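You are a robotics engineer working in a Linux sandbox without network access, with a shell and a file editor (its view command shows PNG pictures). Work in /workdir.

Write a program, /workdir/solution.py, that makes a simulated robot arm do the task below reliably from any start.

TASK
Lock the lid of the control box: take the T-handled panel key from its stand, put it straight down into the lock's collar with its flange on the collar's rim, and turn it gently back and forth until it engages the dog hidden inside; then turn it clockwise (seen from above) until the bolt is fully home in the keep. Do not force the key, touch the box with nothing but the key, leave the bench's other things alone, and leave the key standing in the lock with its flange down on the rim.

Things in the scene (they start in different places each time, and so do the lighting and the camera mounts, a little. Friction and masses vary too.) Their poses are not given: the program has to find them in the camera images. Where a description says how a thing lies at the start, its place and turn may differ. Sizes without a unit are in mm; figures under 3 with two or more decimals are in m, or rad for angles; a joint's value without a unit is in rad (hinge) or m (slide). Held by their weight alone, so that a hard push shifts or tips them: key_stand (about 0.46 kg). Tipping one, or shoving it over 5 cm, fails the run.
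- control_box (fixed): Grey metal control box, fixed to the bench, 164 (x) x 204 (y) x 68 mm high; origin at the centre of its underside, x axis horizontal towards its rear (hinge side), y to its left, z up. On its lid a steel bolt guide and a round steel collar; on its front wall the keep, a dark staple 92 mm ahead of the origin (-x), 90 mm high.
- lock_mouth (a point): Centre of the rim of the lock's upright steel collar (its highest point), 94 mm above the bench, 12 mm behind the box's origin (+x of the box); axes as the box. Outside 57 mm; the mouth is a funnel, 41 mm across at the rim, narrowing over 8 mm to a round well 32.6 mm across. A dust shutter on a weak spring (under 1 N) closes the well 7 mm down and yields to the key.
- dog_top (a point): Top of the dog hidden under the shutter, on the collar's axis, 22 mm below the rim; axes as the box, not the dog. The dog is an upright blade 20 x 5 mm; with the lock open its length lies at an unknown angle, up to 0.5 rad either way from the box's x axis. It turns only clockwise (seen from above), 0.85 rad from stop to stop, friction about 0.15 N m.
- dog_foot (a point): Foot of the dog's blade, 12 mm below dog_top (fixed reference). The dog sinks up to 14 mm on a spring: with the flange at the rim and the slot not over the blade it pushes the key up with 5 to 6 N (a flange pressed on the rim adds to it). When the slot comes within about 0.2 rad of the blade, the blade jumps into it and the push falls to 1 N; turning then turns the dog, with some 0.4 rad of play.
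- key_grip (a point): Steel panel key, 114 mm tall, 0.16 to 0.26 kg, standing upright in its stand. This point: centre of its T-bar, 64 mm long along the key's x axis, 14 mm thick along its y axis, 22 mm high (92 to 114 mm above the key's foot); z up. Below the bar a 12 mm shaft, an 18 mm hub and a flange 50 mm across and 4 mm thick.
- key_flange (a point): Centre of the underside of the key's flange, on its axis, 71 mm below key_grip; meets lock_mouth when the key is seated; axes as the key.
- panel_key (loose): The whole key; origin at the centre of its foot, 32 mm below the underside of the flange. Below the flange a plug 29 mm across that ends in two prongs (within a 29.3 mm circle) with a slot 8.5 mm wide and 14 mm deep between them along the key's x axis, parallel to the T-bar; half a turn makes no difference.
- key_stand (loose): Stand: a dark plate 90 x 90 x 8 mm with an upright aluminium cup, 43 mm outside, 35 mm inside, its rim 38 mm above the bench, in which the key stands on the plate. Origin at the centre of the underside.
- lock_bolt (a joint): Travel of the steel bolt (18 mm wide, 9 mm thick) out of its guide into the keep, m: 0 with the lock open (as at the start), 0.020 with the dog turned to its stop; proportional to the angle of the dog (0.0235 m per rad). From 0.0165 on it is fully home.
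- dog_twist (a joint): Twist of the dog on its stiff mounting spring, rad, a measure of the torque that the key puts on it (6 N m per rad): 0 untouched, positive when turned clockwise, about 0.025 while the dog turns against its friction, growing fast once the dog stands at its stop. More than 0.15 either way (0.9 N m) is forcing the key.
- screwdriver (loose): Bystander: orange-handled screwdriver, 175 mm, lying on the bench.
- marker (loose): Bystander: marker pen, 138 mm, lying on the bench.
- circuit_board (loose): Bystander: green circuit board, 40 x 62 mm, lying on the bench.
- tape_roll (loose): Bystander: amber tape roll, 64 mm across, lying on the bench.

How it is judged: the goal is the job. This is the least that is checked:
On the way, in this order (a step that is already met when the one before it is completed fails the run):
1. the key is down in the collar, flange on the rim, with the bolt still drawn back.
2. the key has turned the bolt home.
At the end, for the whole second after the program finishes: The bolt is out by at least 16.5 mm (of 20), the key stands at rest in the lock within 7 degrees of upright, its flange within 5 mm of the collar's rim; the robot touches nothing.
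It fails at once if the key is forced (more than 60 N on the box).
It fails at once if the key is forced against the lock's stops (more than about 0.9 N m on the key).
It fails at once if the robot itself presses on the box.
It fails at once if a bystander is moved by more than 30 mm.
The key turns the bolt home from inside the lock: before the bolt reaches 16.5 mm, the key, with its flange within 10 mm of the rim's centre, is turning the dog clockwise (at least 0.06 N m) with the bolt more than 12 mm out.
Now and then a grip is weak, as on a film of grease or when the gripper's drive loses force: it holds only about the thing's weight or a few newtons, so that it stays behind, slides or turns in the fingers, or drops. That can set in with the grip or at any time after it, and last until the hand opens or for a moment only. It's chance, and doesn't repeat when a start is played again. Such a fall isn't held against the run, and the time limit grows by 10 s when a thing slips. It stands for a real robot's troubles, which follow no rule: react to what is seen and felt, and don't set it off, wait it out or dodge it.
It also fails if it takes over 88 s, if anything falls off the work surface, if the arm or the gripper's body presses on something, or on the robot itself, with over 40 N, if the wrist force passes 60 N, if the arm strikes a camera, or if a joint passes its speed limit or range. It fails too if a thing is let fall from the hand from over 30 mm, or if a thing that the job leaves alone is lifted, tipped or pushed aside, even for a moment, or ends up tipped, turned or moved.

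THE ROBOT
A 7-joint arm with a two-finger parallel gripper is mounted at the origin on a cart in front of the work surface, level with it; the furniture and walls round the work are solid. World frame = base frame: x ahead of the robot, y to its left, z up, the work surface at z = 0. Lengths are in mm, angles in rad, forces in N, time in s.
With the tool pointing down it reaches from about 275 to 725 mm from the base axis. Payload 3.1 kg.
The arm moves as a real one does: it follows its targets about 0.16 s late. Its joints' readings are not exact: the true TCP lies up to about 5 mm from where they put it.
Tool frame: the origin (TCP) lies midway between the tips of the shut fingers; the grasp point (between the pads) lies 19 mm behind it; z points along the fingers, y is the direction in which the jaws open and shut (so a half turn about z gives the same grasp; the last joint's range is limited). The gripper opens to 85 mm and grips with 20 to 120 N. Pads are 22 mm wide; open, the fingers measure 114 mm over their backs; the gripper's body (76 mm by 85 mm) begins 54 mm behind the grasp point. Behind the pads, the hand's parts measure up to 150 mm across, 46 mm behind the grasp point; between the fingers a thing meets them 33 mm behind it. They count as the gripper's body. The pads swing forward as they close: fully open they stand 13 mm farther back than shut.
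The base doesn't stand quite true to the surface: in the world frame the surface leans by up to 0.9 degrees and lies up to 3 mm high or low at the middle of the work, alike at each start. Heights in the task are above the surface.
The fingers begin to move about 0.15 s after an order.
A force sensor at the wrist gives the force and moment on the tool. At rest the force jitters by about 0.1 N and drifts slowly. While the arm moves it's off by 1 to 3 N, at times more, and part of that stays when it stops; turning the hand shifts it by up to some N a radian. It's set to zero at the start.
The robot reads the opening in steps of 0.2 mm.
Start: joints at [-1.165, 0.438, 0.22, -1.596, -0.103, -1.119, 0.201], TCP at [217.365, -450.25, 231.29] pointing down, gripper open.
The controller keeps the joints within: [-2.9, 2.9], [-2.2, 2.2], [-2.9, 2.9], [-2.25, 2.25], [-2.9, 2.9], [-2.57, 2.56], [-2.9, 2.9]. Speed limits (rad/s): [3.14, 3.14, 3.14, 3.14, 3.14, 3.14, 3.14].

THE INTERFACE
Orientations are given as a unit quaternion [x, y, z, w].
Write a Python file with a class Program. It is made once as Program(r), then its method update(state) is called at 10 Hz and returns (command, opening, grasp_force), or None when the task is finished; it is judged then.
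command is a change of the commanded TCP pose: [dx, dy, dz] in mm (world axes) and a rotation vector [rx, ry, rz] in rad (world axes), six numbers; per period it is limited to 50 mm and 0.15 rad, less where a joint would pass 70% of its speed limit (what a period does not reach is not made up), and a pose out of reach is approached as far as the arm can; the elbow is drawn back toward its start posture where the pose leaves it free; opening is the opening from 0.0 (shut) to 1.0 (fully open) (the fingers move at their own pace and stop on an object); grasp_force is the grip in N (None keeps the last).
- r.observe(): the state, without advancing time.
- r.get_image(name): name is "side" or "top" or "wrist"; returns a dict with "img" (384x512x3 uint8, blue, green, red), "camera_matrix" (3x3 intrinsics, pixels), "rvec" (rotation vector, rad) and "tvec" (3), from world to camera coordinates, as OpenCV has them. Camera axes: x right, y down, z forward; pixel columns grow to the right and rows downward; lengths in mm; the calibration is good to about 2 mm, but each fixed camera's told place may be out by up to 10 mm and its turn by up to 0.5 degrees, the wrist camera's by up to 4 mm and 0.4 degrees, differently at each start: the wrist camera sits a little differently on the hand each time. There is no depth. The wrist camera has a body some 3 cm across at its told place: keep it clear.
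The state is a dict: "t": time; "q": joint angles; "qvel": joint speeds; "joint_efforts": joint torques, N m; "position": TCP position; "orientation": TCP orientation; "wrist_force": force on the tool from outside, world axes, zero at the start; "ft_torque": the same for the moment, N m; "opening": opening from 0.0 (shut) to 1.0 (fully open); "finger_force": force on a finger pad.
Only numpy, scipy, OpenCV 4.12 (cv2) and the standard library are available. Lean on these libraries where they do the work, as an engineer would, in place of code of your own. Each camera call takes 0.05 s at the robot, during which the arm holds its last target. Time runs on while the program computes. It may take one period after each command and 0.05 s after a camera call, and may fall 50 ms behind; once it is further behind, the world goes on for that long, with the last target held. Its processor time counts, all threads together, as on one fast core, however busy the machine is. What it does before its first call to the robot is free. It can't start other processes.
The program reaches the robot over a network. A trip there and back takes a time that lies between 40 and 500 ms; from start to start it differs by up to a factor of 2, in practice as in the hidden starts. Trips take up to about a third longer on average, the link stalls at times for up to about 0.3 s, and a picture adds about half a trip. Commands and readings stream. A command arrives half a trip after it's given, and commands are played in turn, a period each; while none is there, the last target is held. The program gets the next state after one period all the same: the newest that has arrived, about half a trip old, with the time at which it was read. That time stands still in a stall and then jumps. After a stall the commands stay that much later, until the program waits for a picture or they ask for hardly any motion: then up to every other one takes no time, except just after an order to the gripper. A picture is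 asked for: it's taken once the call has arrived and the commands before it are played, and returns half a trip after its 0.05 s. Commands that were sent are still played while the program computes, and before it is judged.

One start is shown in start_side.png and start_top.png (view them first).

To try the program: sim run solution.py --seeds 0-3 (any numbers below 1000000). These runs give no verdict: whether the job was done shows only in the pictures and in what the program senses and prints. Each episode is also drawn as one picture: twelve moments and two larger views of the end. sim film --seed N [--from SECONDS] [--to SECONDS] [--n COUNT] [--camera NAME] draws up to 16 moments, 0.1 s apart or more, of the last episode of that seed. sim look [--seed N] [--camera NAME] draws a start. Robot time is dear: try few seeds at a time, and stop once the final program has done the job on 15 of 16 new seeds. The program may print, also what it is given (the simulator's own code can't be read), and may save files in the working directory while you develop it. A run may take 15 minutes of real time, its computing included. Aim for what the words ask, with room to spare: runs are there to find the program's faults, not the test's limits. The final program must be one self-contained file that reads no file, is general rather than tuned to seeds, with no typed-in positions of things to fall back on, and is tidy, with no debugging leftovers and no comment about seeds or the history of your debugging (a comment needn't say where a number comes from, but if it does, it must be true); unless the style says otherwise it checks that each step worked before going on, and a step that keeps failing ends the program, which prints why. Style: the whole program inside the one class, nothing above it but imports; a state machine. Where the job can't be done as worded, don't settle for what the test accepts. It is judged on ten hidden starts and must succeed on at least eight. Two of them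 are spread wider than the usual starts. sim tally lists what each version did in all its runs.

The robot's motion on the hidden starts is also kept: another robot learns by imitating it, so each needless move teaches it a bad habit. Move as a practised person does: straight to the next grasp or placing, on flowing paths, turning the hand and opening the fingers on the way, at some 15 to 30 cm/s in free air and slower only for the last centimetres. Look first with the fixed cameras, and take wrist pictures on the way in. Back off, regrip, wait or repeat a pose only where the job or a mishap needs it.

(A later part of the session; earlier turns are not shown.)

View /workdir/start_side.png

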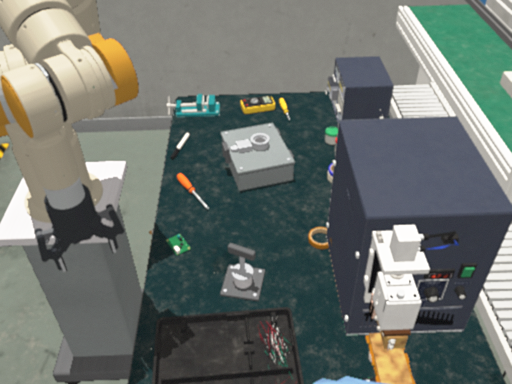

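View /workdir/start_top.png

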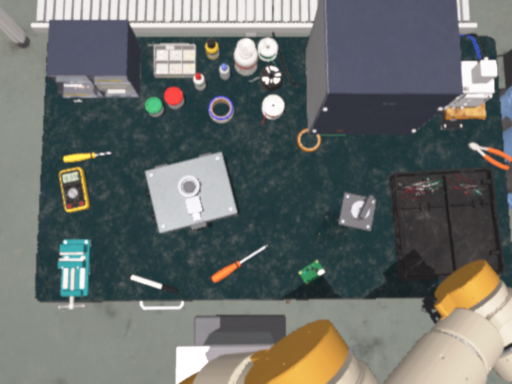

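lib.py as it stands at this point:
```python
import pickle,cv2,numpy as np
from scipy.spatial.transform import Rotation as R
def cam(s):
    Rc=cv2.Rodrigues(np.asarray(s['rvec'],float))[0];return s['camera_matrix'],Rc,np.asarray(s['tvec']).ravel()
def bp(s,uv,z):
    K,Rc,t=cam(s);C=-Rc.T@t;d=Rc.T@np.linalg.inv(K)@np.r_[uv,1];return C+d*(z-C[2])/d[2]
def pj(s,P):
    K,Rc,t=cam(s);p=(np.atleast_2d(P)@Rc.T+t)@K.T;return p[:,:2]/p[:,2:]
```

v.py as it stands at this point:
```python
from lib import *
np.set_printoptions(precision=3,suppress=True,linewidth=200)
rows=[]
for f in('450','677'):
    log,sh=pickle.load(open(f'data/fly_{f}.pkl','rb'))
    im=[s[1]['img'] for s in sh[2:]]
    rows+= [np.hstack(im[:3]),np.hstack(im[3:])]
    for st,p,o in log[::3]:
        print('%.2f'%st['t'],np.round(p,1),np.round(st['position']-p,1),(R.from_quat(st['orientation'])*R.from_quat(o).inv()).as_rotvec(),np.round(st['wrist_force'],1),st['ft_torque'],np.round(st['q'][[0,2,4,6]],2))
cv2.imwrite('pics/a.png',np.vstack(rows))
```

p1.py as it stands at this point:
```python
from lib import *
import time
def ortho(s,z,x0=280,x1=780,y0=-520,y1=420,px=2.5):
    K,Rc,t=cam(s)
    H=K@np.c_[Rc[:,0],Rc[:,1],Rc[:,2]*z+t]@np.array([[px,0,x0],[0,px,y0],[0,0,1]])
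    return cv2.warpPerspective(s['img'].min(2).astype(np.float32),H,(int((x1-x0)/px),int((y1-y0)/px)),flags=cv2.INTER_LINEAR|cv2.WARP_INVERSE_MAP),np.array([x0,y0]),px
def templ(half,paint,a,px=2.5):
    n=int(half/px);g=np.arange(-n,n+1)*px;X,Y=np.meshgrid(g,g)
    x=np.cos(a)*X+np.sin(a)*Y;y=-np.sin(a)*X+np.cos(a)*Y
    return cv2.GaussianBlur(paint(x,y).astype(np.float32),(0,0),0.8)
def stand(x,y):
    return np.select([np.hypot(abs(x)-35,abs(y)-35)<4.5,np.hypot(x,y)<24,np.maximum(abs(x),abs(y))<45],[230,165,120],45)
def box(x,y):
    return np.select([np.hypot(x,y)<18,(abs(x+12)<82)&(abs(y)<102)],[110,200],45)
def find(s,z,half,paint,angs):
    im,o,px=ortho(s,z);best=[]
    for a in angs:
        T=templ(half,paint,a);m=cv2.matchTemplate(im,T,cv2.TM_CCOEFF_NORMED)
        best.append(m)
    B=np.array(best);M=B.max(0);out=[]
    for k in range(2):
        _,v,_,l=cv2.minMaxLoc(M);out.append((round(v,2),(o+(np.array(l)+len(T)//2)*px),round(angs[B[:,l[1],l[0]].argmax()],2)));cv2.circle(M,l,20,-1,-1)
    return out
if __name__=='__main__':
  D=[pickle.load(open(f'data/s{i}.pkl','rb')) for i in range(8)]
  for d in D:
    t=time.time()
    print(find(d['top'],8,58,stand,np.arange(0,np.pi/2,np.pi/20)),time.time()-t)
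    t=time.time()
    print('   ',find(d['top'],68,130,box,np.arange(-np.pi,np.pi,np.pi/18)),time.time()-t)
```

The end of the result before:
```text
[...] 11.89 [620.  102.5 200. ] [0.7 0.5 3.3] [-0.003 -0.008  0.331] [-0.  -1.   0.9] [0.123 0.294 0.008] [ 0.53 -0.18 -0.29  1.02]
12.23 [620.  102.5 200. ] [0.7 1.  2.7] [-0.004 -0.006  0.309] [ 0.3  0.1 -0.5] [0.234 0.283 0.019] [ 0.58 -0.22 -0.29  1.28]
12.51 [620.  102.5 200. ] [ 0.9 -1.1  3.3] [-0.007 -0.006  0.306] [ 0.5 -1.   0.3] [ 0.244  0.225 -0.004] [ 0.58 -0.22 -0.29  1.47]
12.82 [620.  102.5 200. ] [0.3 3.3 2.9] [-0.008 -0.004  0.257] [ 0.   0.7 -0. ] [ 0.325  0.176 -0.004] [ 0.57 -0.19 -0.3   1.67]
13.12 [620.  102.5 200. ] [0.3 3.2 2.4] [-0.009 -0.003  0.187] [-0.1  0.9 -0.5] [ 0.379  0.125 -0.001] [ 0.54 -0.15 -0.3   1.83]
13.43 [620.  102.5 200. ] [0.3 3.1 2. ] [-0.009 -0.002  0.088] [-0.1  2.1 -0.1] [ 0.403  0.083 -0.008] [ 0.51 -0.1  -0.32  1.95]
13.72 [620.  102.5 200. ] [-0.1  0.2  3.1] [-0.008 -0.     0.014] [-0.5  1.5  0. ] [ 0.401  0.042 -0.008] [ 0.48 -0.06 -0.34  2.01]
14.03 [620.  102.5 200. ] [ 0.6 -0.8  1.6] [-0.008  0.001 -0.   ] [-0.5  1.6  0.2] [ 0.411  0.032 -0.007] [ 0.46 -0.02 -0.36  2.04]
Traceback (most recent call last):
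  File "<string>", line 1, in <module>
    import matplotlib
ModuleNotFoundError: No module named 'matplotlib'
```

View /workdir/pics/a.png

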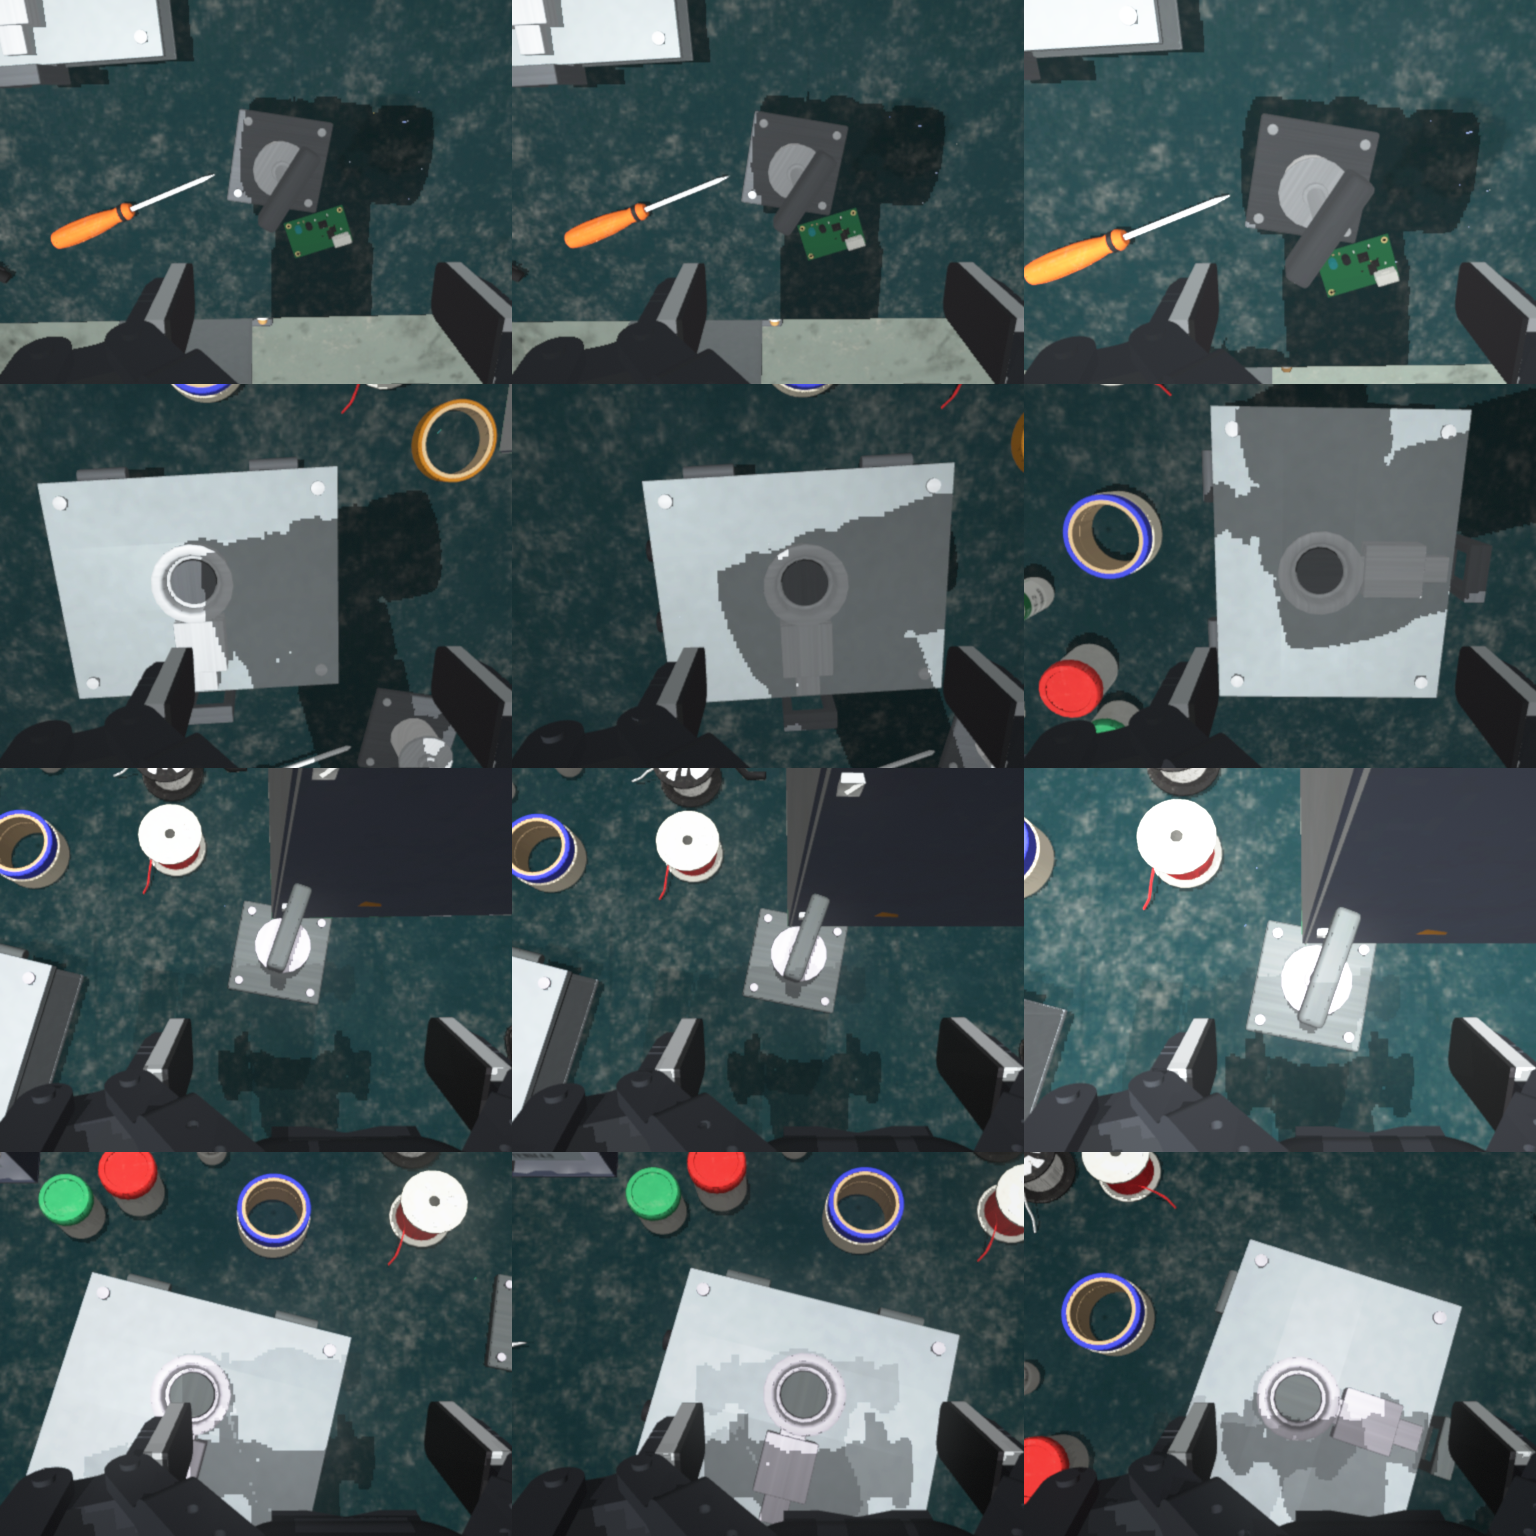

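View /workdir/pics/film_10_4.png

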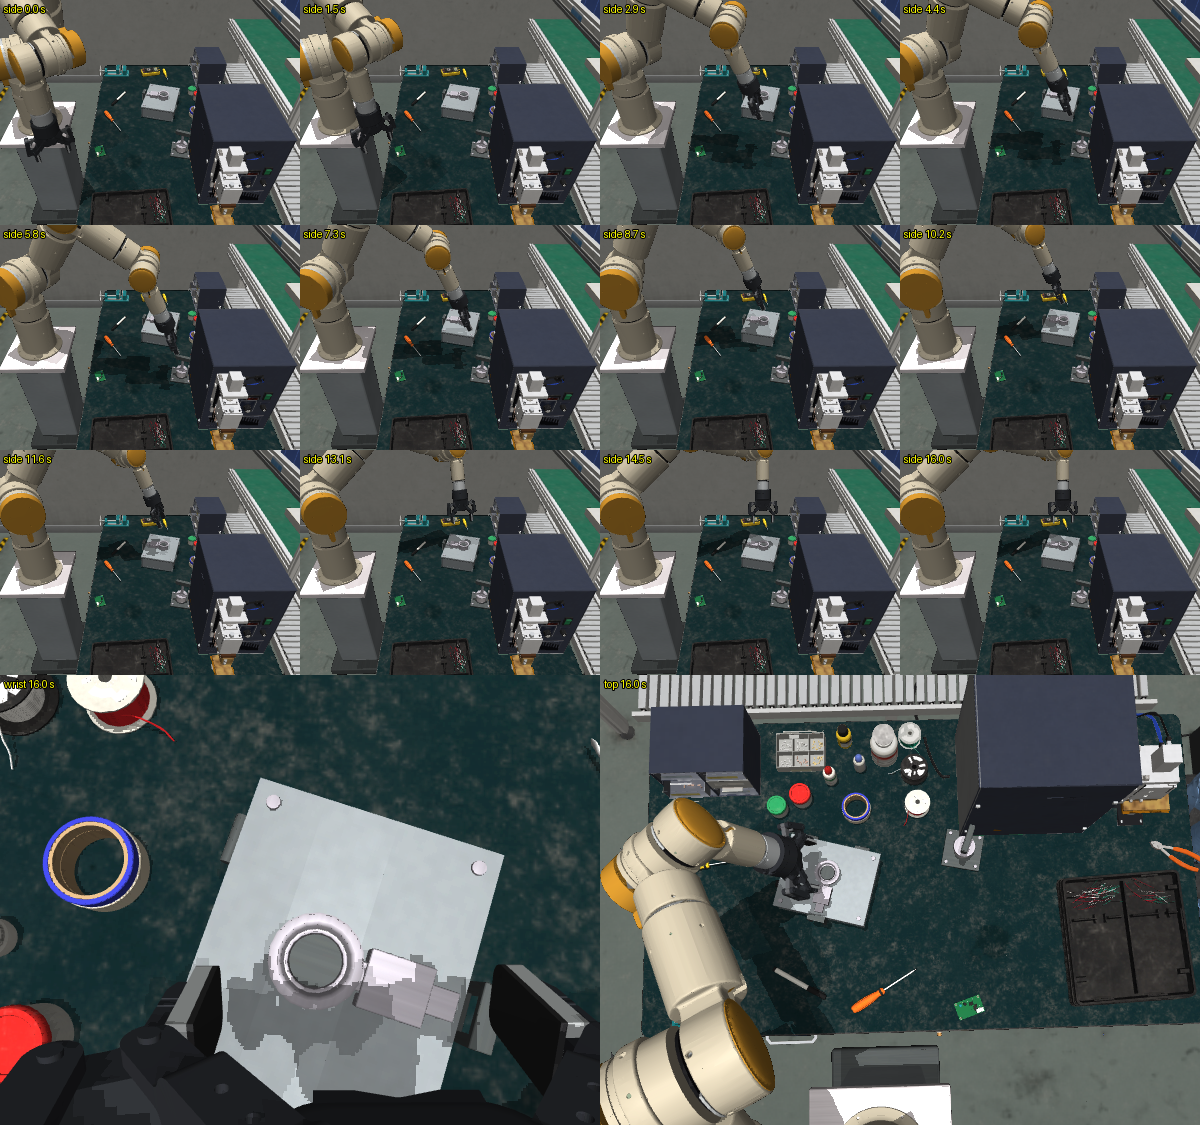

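```bash
cd /workdir; cat > v.py <<'E'
from lib import *
np.set_printoptions(precision=3,suppress=True,linewidth=200)
S={}
for f in('450','677'):
    log,sh=pickle.load(open(f'data/fly_{f}.pkl','rb'));S[f]=sh
    for n,s,st in sh[1:]:
        K,Rc,t=cam(s);C=-Rc.T@t;Rt=R.from_quat(st['orientation']).as_matrix()
        print(st['t'],Rt.T@(C-st['position']),R.from_matrix(Rt.T@Rc.T).as_rotvec())
def z(s,u,v): return cv2.resize(s[1]['img'][v-80:v+80,u-80:u+80],None,fx=5,fy=5,interpolation=cv2.INTER_CUBIC)
a=np.hstack([cv2.convertScaleAbs(z(S['450'][4],290,210),alpha=2),z(S['677'][4],295,210)])
b=np.hstack([z(S['450'][5],200,200),z(S['677'][6],290,250)])
cv2.imwrite('pics/a.png',np.vstack([a,b]))
E
python3 v.py
```

View /workdir/pics/a.png

```text
0.4083 [  68.815  -17.689 -141.549] [-0.214 -0.215  1.56 ]
3.275 [  66.309  -12.937 -141.595] [-0.213 -0.217  1.574]
4.2333 [  69.02   -17.624 -141.748] [-0.213 -0.215  1.56 ]
5.7917 [  68.393  -17.625 -141.417] [-0.215 -0.215  1.56 ]
8.5417 [  69.009  -18.021 -141.733] [-0.213 -0.216  1.56 ]
10.3167 [  69.1    -17.596 -141.877] [-0.213 -0.215  1.56 ]
14.3583 [  68.997  -17.712 -141.685] [-0.213 -0.215  1.56 ]
0.4583 [  68.811  -17.606 -141.526] [-0.214 -0.215  1.56 ]
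3.3083 [  65.652  -13.864 -142.966] [-0.218 -0.217  1.572]
4.4583 [  69.176  -17.789 -141.707] [-0.213 -0.214  1.56 ]
5.9917 [  69.061  -17.58  -141.943] [-0.214 -0.215  1.56 ]
8.775 [  69.089  -17.525 -141.686] [-0.213 -0.215  1.561]
10.5333 [  69.015  -17.672 -141.725] [-0.213 -0.215  1.56 ]
14.6083 [  68.958  -17.702 -141.718] [-0.213 -0.215  1.56 ]
```

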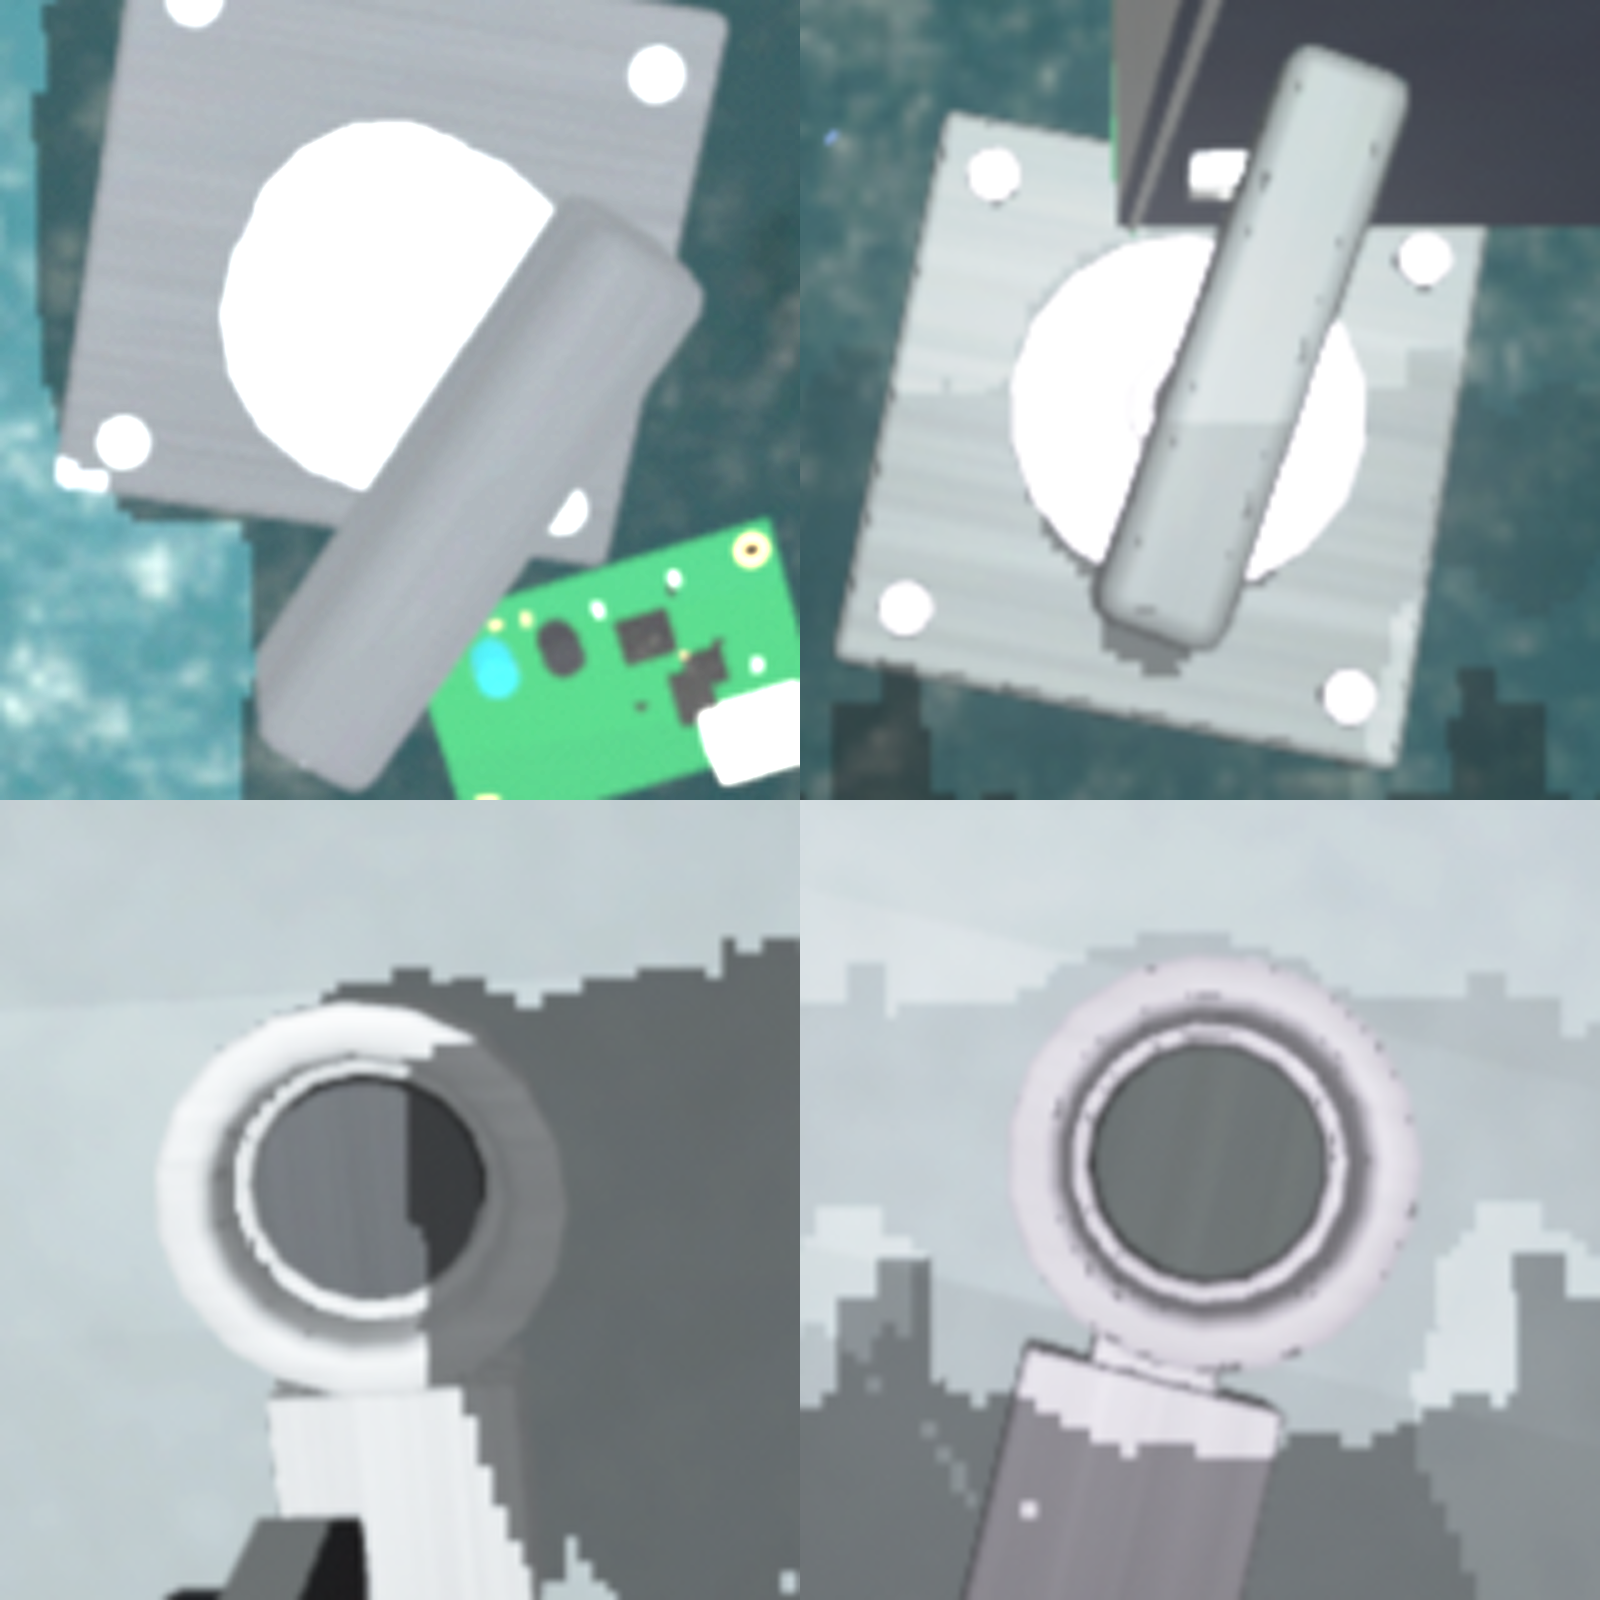

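```bash
cd /workdir; cat > vis.py <<'E'
import itertools
from types import SimpleNamespace

import cv2
import numpy as np
from scipy.spatial.transform import Rotation


class Program:
    # ------------------------------------------------------------------ geometry
    @staticmethod
    def pose(position=(0, 0, 0), yaw=0.0, pitch=0.0, roll=0.0):
        matrix = np.eye(4)
        matrix[:3, :3] = Rotation.from_euler("ZYX", [yaw, pitch, roll]).as_matrix()
        matrix[:3, 3] = position
        return matrix

    @staticmethod
    def moved(pose, step):
        """The pose shifted by step[:3] and turned about its origin by step[3:], world axes."""
        matrix = pose.copy()
        matrix[:3, :3] = cv2.Rodrigues(np.asarray(step[3:], float))[0] @ pose[:3, :3]
        matrix[:3, 3] += step[:3]
        return matrix

    @staticmethod
    def between(a, b):
        """The step that moves pose a to pose b."""
        turn = Rotation.from_matrix(b[:3, :3] @ a[:3, :3].T).as_rotvec()
        return np.r_[b[:3, 3] - a[:3, 3], turn]

    @staticmethod
    def heading(pose):
        """Yaw of a pose, taken from its y axis so that it also holds for a leaning one."""
        return np.arctan2(-pose[0, 1], pose[1, 1])

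    @staticmethod
    def block(xs, ys, zs):
        return np.array(list(itertools.product(xs, ys, zs)), float)

    @staticmethod
    def cylinder(radius, *heights):
        a = np.linspace(0, 2 * np.pi, 40, endpoint=False)
        return np.vstack([np.c_[radius * np.cos(a), radius * np.sin(a), 0 * a + z] for z in heights])

    def build_models(self):
        """Things as lists of convex parts: (vertices, contrast, hides what lies behind).

        Contrast is +1 for a part brighter than its surroundings, -1 for darker, 0 for either.
        """
        ball = self.block(*[(-1, 0, 1)] * 3)
        ball = ball[ball.any(axis=1)]
        ball *= 3 / np.linalg.norm(ball, axis=1, keepdims=True)
        bar = (self.block((-29, 29), (-4, 4), (-8, 8))[:, None] + ball).reshape(-1, 3)
        self.key_model = [(bar, 0, True), (self.cylinder(6, -11, -58), 0, True),
                          (self.cylinder(25, -67, -71), 0, True)]
        self.plug_model = [(self.cylinder(14.5, -71, -103), 0, True)]
        self.stand_model = [(self.block((-45, 45), (-45, 45), (8,)), 1, False)]
        self.lock_model = [(self.block((-94, 70), (-102, 102), (-26,)), 1, False),
                           (self.cylinder(16.3, -7), -1, False)]
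        self.pad_model = [(self.block((-11, 11), (42.5 * s, 43.8 * s), (-13, -50)), -1, False)
                          for s in (-1, 1)]

    # -------------------------------------------------------------------- vision
    def make_view(self, shot):
        frame = np.eye(4)
        frame[:3, :3] = cv2.Rodrigues(np.asarray(shot["rvec"], float))[0]
        frame[:3, 3] = np.ravel(shot["tvec"])
        grey = shot["img"].min(axis=2).astype(np.float32)
        smooth = cv2.GaussianBlur(np.log(grey + 25), (0, 0), 0.8)
        slope = np.dstack([cv2.Sobel(smooth, cv2.CV_32F, dx, 1 - dx, scale=1 / 8) for dx in (1, 0)])
        return SimpleNamespace(grey=grey, slope=slope, K=np.asarray(shot["camera_matrix"]),
                               camera=np.linalg.inv(frame), hidden=np.zeros(grey.shape, np.uint8))

    @staticmethod
    def project(view, pose, points):
        """Pixels and depths of points given in the frame of a pose."""
        local = np.linalg.solve(view.camera, pose)
        p = (points @ local[:3, :3].T + local[:3, 3]) @ view.K.T
        return p[:, :2] / p[:, 2:], p[:, 2]

    @staticmethod
    def on_plane(view, pixel, height):
        ray = view.camera[:3, :3] @ np.linalg.solve(view.K, np.r_[pixel, 1])
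        return view.camera[:3, 3] + ray * (height - view.camera[2, 3]) / ray[2]

    def hide(self, view, model, pose, margin=7):
        for vertices, _, _ in model:
            hull = cv2.convexHull(self.project(view, pose, vertices)[0].round().astype(np.int32))
            cv2.fillConvexPoly(view.hidden, hull, 1)
            cv2.polylines(view.hidden, [hull], True, 1, margin)

    def outline(self, view, model, pose, count=60):
        """Visible outline samples: model points, pixels, outward normals and contrasts."""
        cover, samples = view.hidden.copy(), []
        parts = [(*self.project(view, pose, part[0]), *part) for part in model]
        for pixels, depth, vertices, contrast, solid in sorted(parts, key=lambda p: p[1].mean()):
            ring = cv2.convexHull(pixels.astype(np.float32), returnPoints=False)[:, 0]
            ring = np.r_[ring, ring[0]]
            sides = np.diff(pixels[ring], axis=0)
            length = np.linalg.norm(sides, axis=1) + 1e-9
            run = np.r_[0, np.cumsum(length)]
            at = (np.arange(count) + 0.5) * run[-1] / count
            i = np.searchsorted(run, at) - 1
            share = ((at - run[i]) / length[i])[:, None]
            points = vertices[ring[i]] * (1 - share) + vertices[ring[i + 1]] * share
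            uv = self.project(view, pose, points)[0]
            normals = sides[i, ::-1] * [1, -1] / length[i, None]
            u, v = np.clip(uv.round().astype(int), 0, np.array(cover.shape[::-1]) - 1).T
            seen = (cover[v, u] == 0) & (np.abs(uv - np.c_[u, v]).max(axis=1) < 1)
            samples.append(np.c_[points, uv, normals, np.full(count, contrast)][seen])
            if solid:
                cv2.fillConvexPoly(cover, pixels[ring].round().astype(np.int32), 1)
        return np.split(np.vstack(samples), [3, 5, 7], axis=1)

    @staticmethod
    def edge_strength(view, pixels, normals, contrast):
        """Brightness slope across the outline, less that along it, at pixels (sample, trial, 2)."""
        slope = cv2.remap(view.slope, pixels.astype(np.float32), None, cv2.INTER_LINEAR)
        nx, ny = normals[:, :1], normals[:, 1:]
        across = slope[..., 0] * nx + slope[..., 1] * ny
        along = slope[..., 0] * ny - slope[..., 1] * nx
        return np.where(contrast == 0, np.abs(across), -contrast * across) - np.abs(along)

    def search(self, view, model, poses, reach):
        """The pose whose outline, slid level by up to reach mm, lies best on the picture's edges."""
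        centre, depth = self.project(view, poses[0], np.zeros((1, 3)))
        span = reach * view.K[0, 0] / depth[0]
        steps = np.linspace(-span, span, 2 * int(span / 2) + 1 if span > 2 else 1)
        shifts = np.array(list(itertools.product(steps, steps)))
        best = (-1.0, poses[0], np.zeros(2))
        for pose in poses:
            _, pixels, normals, contrast = self.outline(view, model, pose, 40)
            if len(pixels) < 15:
                continue
            strength = self.edge_strength(view, pixels[:, None] + shifts, normals, contrast)
            score = np.sqrt(np.clip(strength / 0.12, 0, 1)).sum(axis=0) / (len(pixels) + 15)
            if score.max() > best[0]:
                best = (score.max(), pose, shifts[score.argmax()])
        pose = best[1].copy()
        if reach:
            centre = self.project(view, pose, np.zeros((1, 3)))[0][0]
            pose[:3, 3] = self.on_plane(view, centre + best[2], pose[2, 3])
        return pose

    def fit(self, view, model, pose, spread, axes=np.eye(3), reaches=(6, 4, 3, 2, 2)):
        """Pull the model's outline onto the nearby edges.

        spread is the prior's deviation (3 shifts, 3 turns) along axes. Returns the pose and the
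        share of the outline that ends up on an edge.
        """
        start, support = pose, 0.0
        prior = np.kron(np.eye(2), axes.T) / np.array(spread, float)[:, None]
        for reach in reaches:
            points, pixels, normals, contrast = self.outline(view, model, pose)
            if len(points) < 15:
                return pose, 0.0
            offsets = np.arange(-reach, reach + 0.1, 0.25)
            trials = pixels[:, None] + offsets[:, None] * normals[:, None]
            strength = self.edge_strength(view, trials, normals, contrast)
            peak = (strength * np.exp(-0.5 * (offsets / reach) ** 2)).argmax(axis=1)
            near = np.abs(offsets - offsets[peak, None]) <= 1.5
            mass = np.maximum(strength, 0) ** 2 * near + 1e-12
            gap = (mass * offsets).sum(axis=1) / mass.sum(axis=1)
            found = np.clip(strength[np.arange(len(peak)), peak] / 0.04, 0, 1)
            lever = points @ pose[:3, :3].T
            depth = self.project(view, pose, points)[1]
            sight = np.c_[normals, -(normals * pixels).sum(axis=1)]
            push = sight @ view.K @ view.camera[:3, :3].T / depth[:, None]
            jacobian = np.c_[push, np.cross(lever, push)]
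            step = np.zeros(6)
            for _ in range(4):
                miss = gap - jacobian @ step
                weight = found / np.sqrt(1 + (miss / (0.3 * reach)) ** 2) / 1.5
                step = np.linalg.lstsq(np.r_[jacobian * weight[:, None], prior],
                                       np.r_[gap * weight, prior @ self.between(pose, start)],
                                       rcond=None)[0]
            pose = self.moved(pose, step)
            support = np.mean((found > 0.5) & (np.abs(miss) < 1))
        return pose, support
E
cat > t1.py <<'E'
from lib import *
from vis import Program
import time
np.set_printoptions(precision=2,suppress=True,linewidth=200)
P=Program();P.build_models()
def hand(st):
    T=np.eye(4);T[:3,:3]=R.from_quat(st['orientation']).as_matrix();T[:3,3]=st['position'];return T
def draw(img,view,items,k=3):
    im=cv2.resize(img,None,fx=k,fy=k,interpolation=cv2.INTER_CUBIC)
    for m,p in items:
        for u in P.outline(view,m,p)[1]: cv2.circle(im,tuple(((u+.5)*k-.5).round().astype(int)),1,(0,0,255),-1)
    return im
def calib(s,st):
    v=P.make_view(s);H=hand(st);mount=np.linalg.inv(H)@v.camera
    v.camera=mount
    P.hide(v,[(P.block((-12,12),(40*q,46*q),(-44,-52)),0,0) for q in(-1,1)],np.eye(4))
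    c=[P.pose([x,y,z]) for x in (-4,-2,0,2,4) for y in (-4,-2,0,2,4) for z in (-3,0,3)]
    p=P.search(v,P.pad_model,c,0)
    p,sup=P.fit(v,P.pad_model,p,[4,4,4,.003,.003,.005])
    return mount,p,sup,v
if __name__=='__main__':
  rows=[]
  for i in range(8):
    d=pickle.load(open(f'data/s{i}.pkl','rb'));t=time.time()
    m,p,sup,v=calib(d['wrist'],d['st'])
    print(P.between(np.eye(4),p)*[1,1,1,57,57,57],sup,time.time()-t)
    rows.append(draw(d['wrist']['img'],v,[(P.pad_model,p)])[720:])
  cv2.imwrite('pics/a.png',np.vstack(rows[:4]))
  for f,k,b,by in(('450',(450,-157.5),(637.5,42.5),0),('677',(677.5,-207.5),(620,102.5),-.35)):
    log,sh=pickle.load(open(f'data/fly_{f}.pkl','rb'))
    m,p,sup,v=calib(sh[1][1],sh[1][2]);fix=np.linalg.inv(m)@np.linalg.inv(p)@m
    for j,(n,s,st) in enumerate(sh[2:]):
        t=time.time();v=P.make_view(s);v.camera=v.camera@fix
        if j<3:
            sp=P.search(v,P.stand_model,[P.pose([*k,0],1.41+a) for a in(-.07,0,.07)],25)
            sp,s1=P.fit(v,P.stand_model,sp,[10,10,4,.01,.01,.2])
            kp=P.search(v,P.key_model,[P.pose(sp[:3,3]+[0,0,111],a) for a in np.arange(-1.57,1.57,.07)],4)
            kp,s2=P.fit(v,P.key_model,kp,[5,5,2,.01,.01,.2])
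            print('stand',sp[:3,3],s1,'key',kp[:3,3],P.heading(kp),s2,time.time()-t)
        else:
            lp=P.search(v,P.lock_model,[P.pose([*b,94],by+a) for a in(-.1,-.05,0,.05,.1)],25)
            lp,s1=P.fit(v,P.lock_model,lp,[10,10,5,.01,.01,.2])
            print('lock',lp[:3,3],P.between(np.eye(4),lp)[3:]*57,s1,time.time()-t)
E
python3 t1.py
```

View /workdir/pics/a.png

```text
[-0.41  1.25 -1.67  0.04  0.   -0.1 ] 0.873015873015873 0.03760981559753418
[ 0.14 -2.71 -1.34  0.04 -0.   -0.12] 0.8813559322033898 0.030726194381713867
[-1.4   0.45 -0.59 -0.01  0.    0.01] 0.8852459016393442 0.0342559814453125
[ 1.87  0.09 -2.4   0.04  0.   -0.09] 0.8709677419354839 0.03289461135864258
[ 2.54 -0.01  2.34  0.04  0.   -0.1 ] 0.8888888888888888 0.030292272567749023
[ 4.25  0.89  0.72 -0.01  0.   -0.03] 0.8493150684931506 0.03226780891418457
[ 1.55  1.14 -3.68  0.03  0.01 -0.09] 0.8709677419354839 0.030825376510620117
[ 1.71 -1.17 -1.97  0.03  0.   -0.1 ] 0.8524590163934426 0.03079843521118164
stand [ 444.14 -161.29   -2.02] 0.8666666666666667 key [ 443.92 -162.85  109.45] -0.5602538330928466 0.7217391304347827 0.03975224494934082
stand [ 444.2  -161.19   -1.52] 0.9 key [ 443.99 -162.74  109.95] -0.5635080687304124 0.7327586206896551 0.03886866569519043
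stand [ 444.49 -161.03   -1.97] 0.8666666666666667 key [ 444.35 -162.74  109.86] -0.5567179230100632 0.7723577235772358 0.04229021072387695
lock [633.2   36.34 102.33] [0.59 0.4  3.13] 0.8416666666666667 0.027144670486450195
lock [633.44  38.77 101.66] [0.04 0.35 3.14] 0.7416666666666667 0.028568506240844727
lock [633.51  35.88 102.31] [0.58 0.12 3.13] 0.75 0.026793956756591797
stand [ 686.54 -214.75   -4.97] 0.8166666666666667 key [ 686.94 -215.86  106.66] -0.3501702986246555 0.9439252336448598 0.039624691009521484
stand [ 686.49 -214.84   -5.11] 0.8333333333333334 key [ 686.82 -215.93  106.75] -0.3493662618015053 0.9428571428571428 0.03998541831970215
stand [ 686.87 -214.42   -5.24] 0.8333333333333334 key [ 687.55 -215.68  106.84] -0.35327932215080454 0.8454545454545455 0.040201425552368164
lock [626.78  95.38 103.15] [  0.51  -0.26 -14.53] 0.7610619469026548 0.024599552154541016
lock [627.44  97.33 102.75] [  0.32  -0.35 -14.44] 0.8392857142857143 0.024604082107543945
lock [628.82  96.62 103.05] [  0.11   0.17 -14.44] 0.8240740740740741 0.023876190185546875
```

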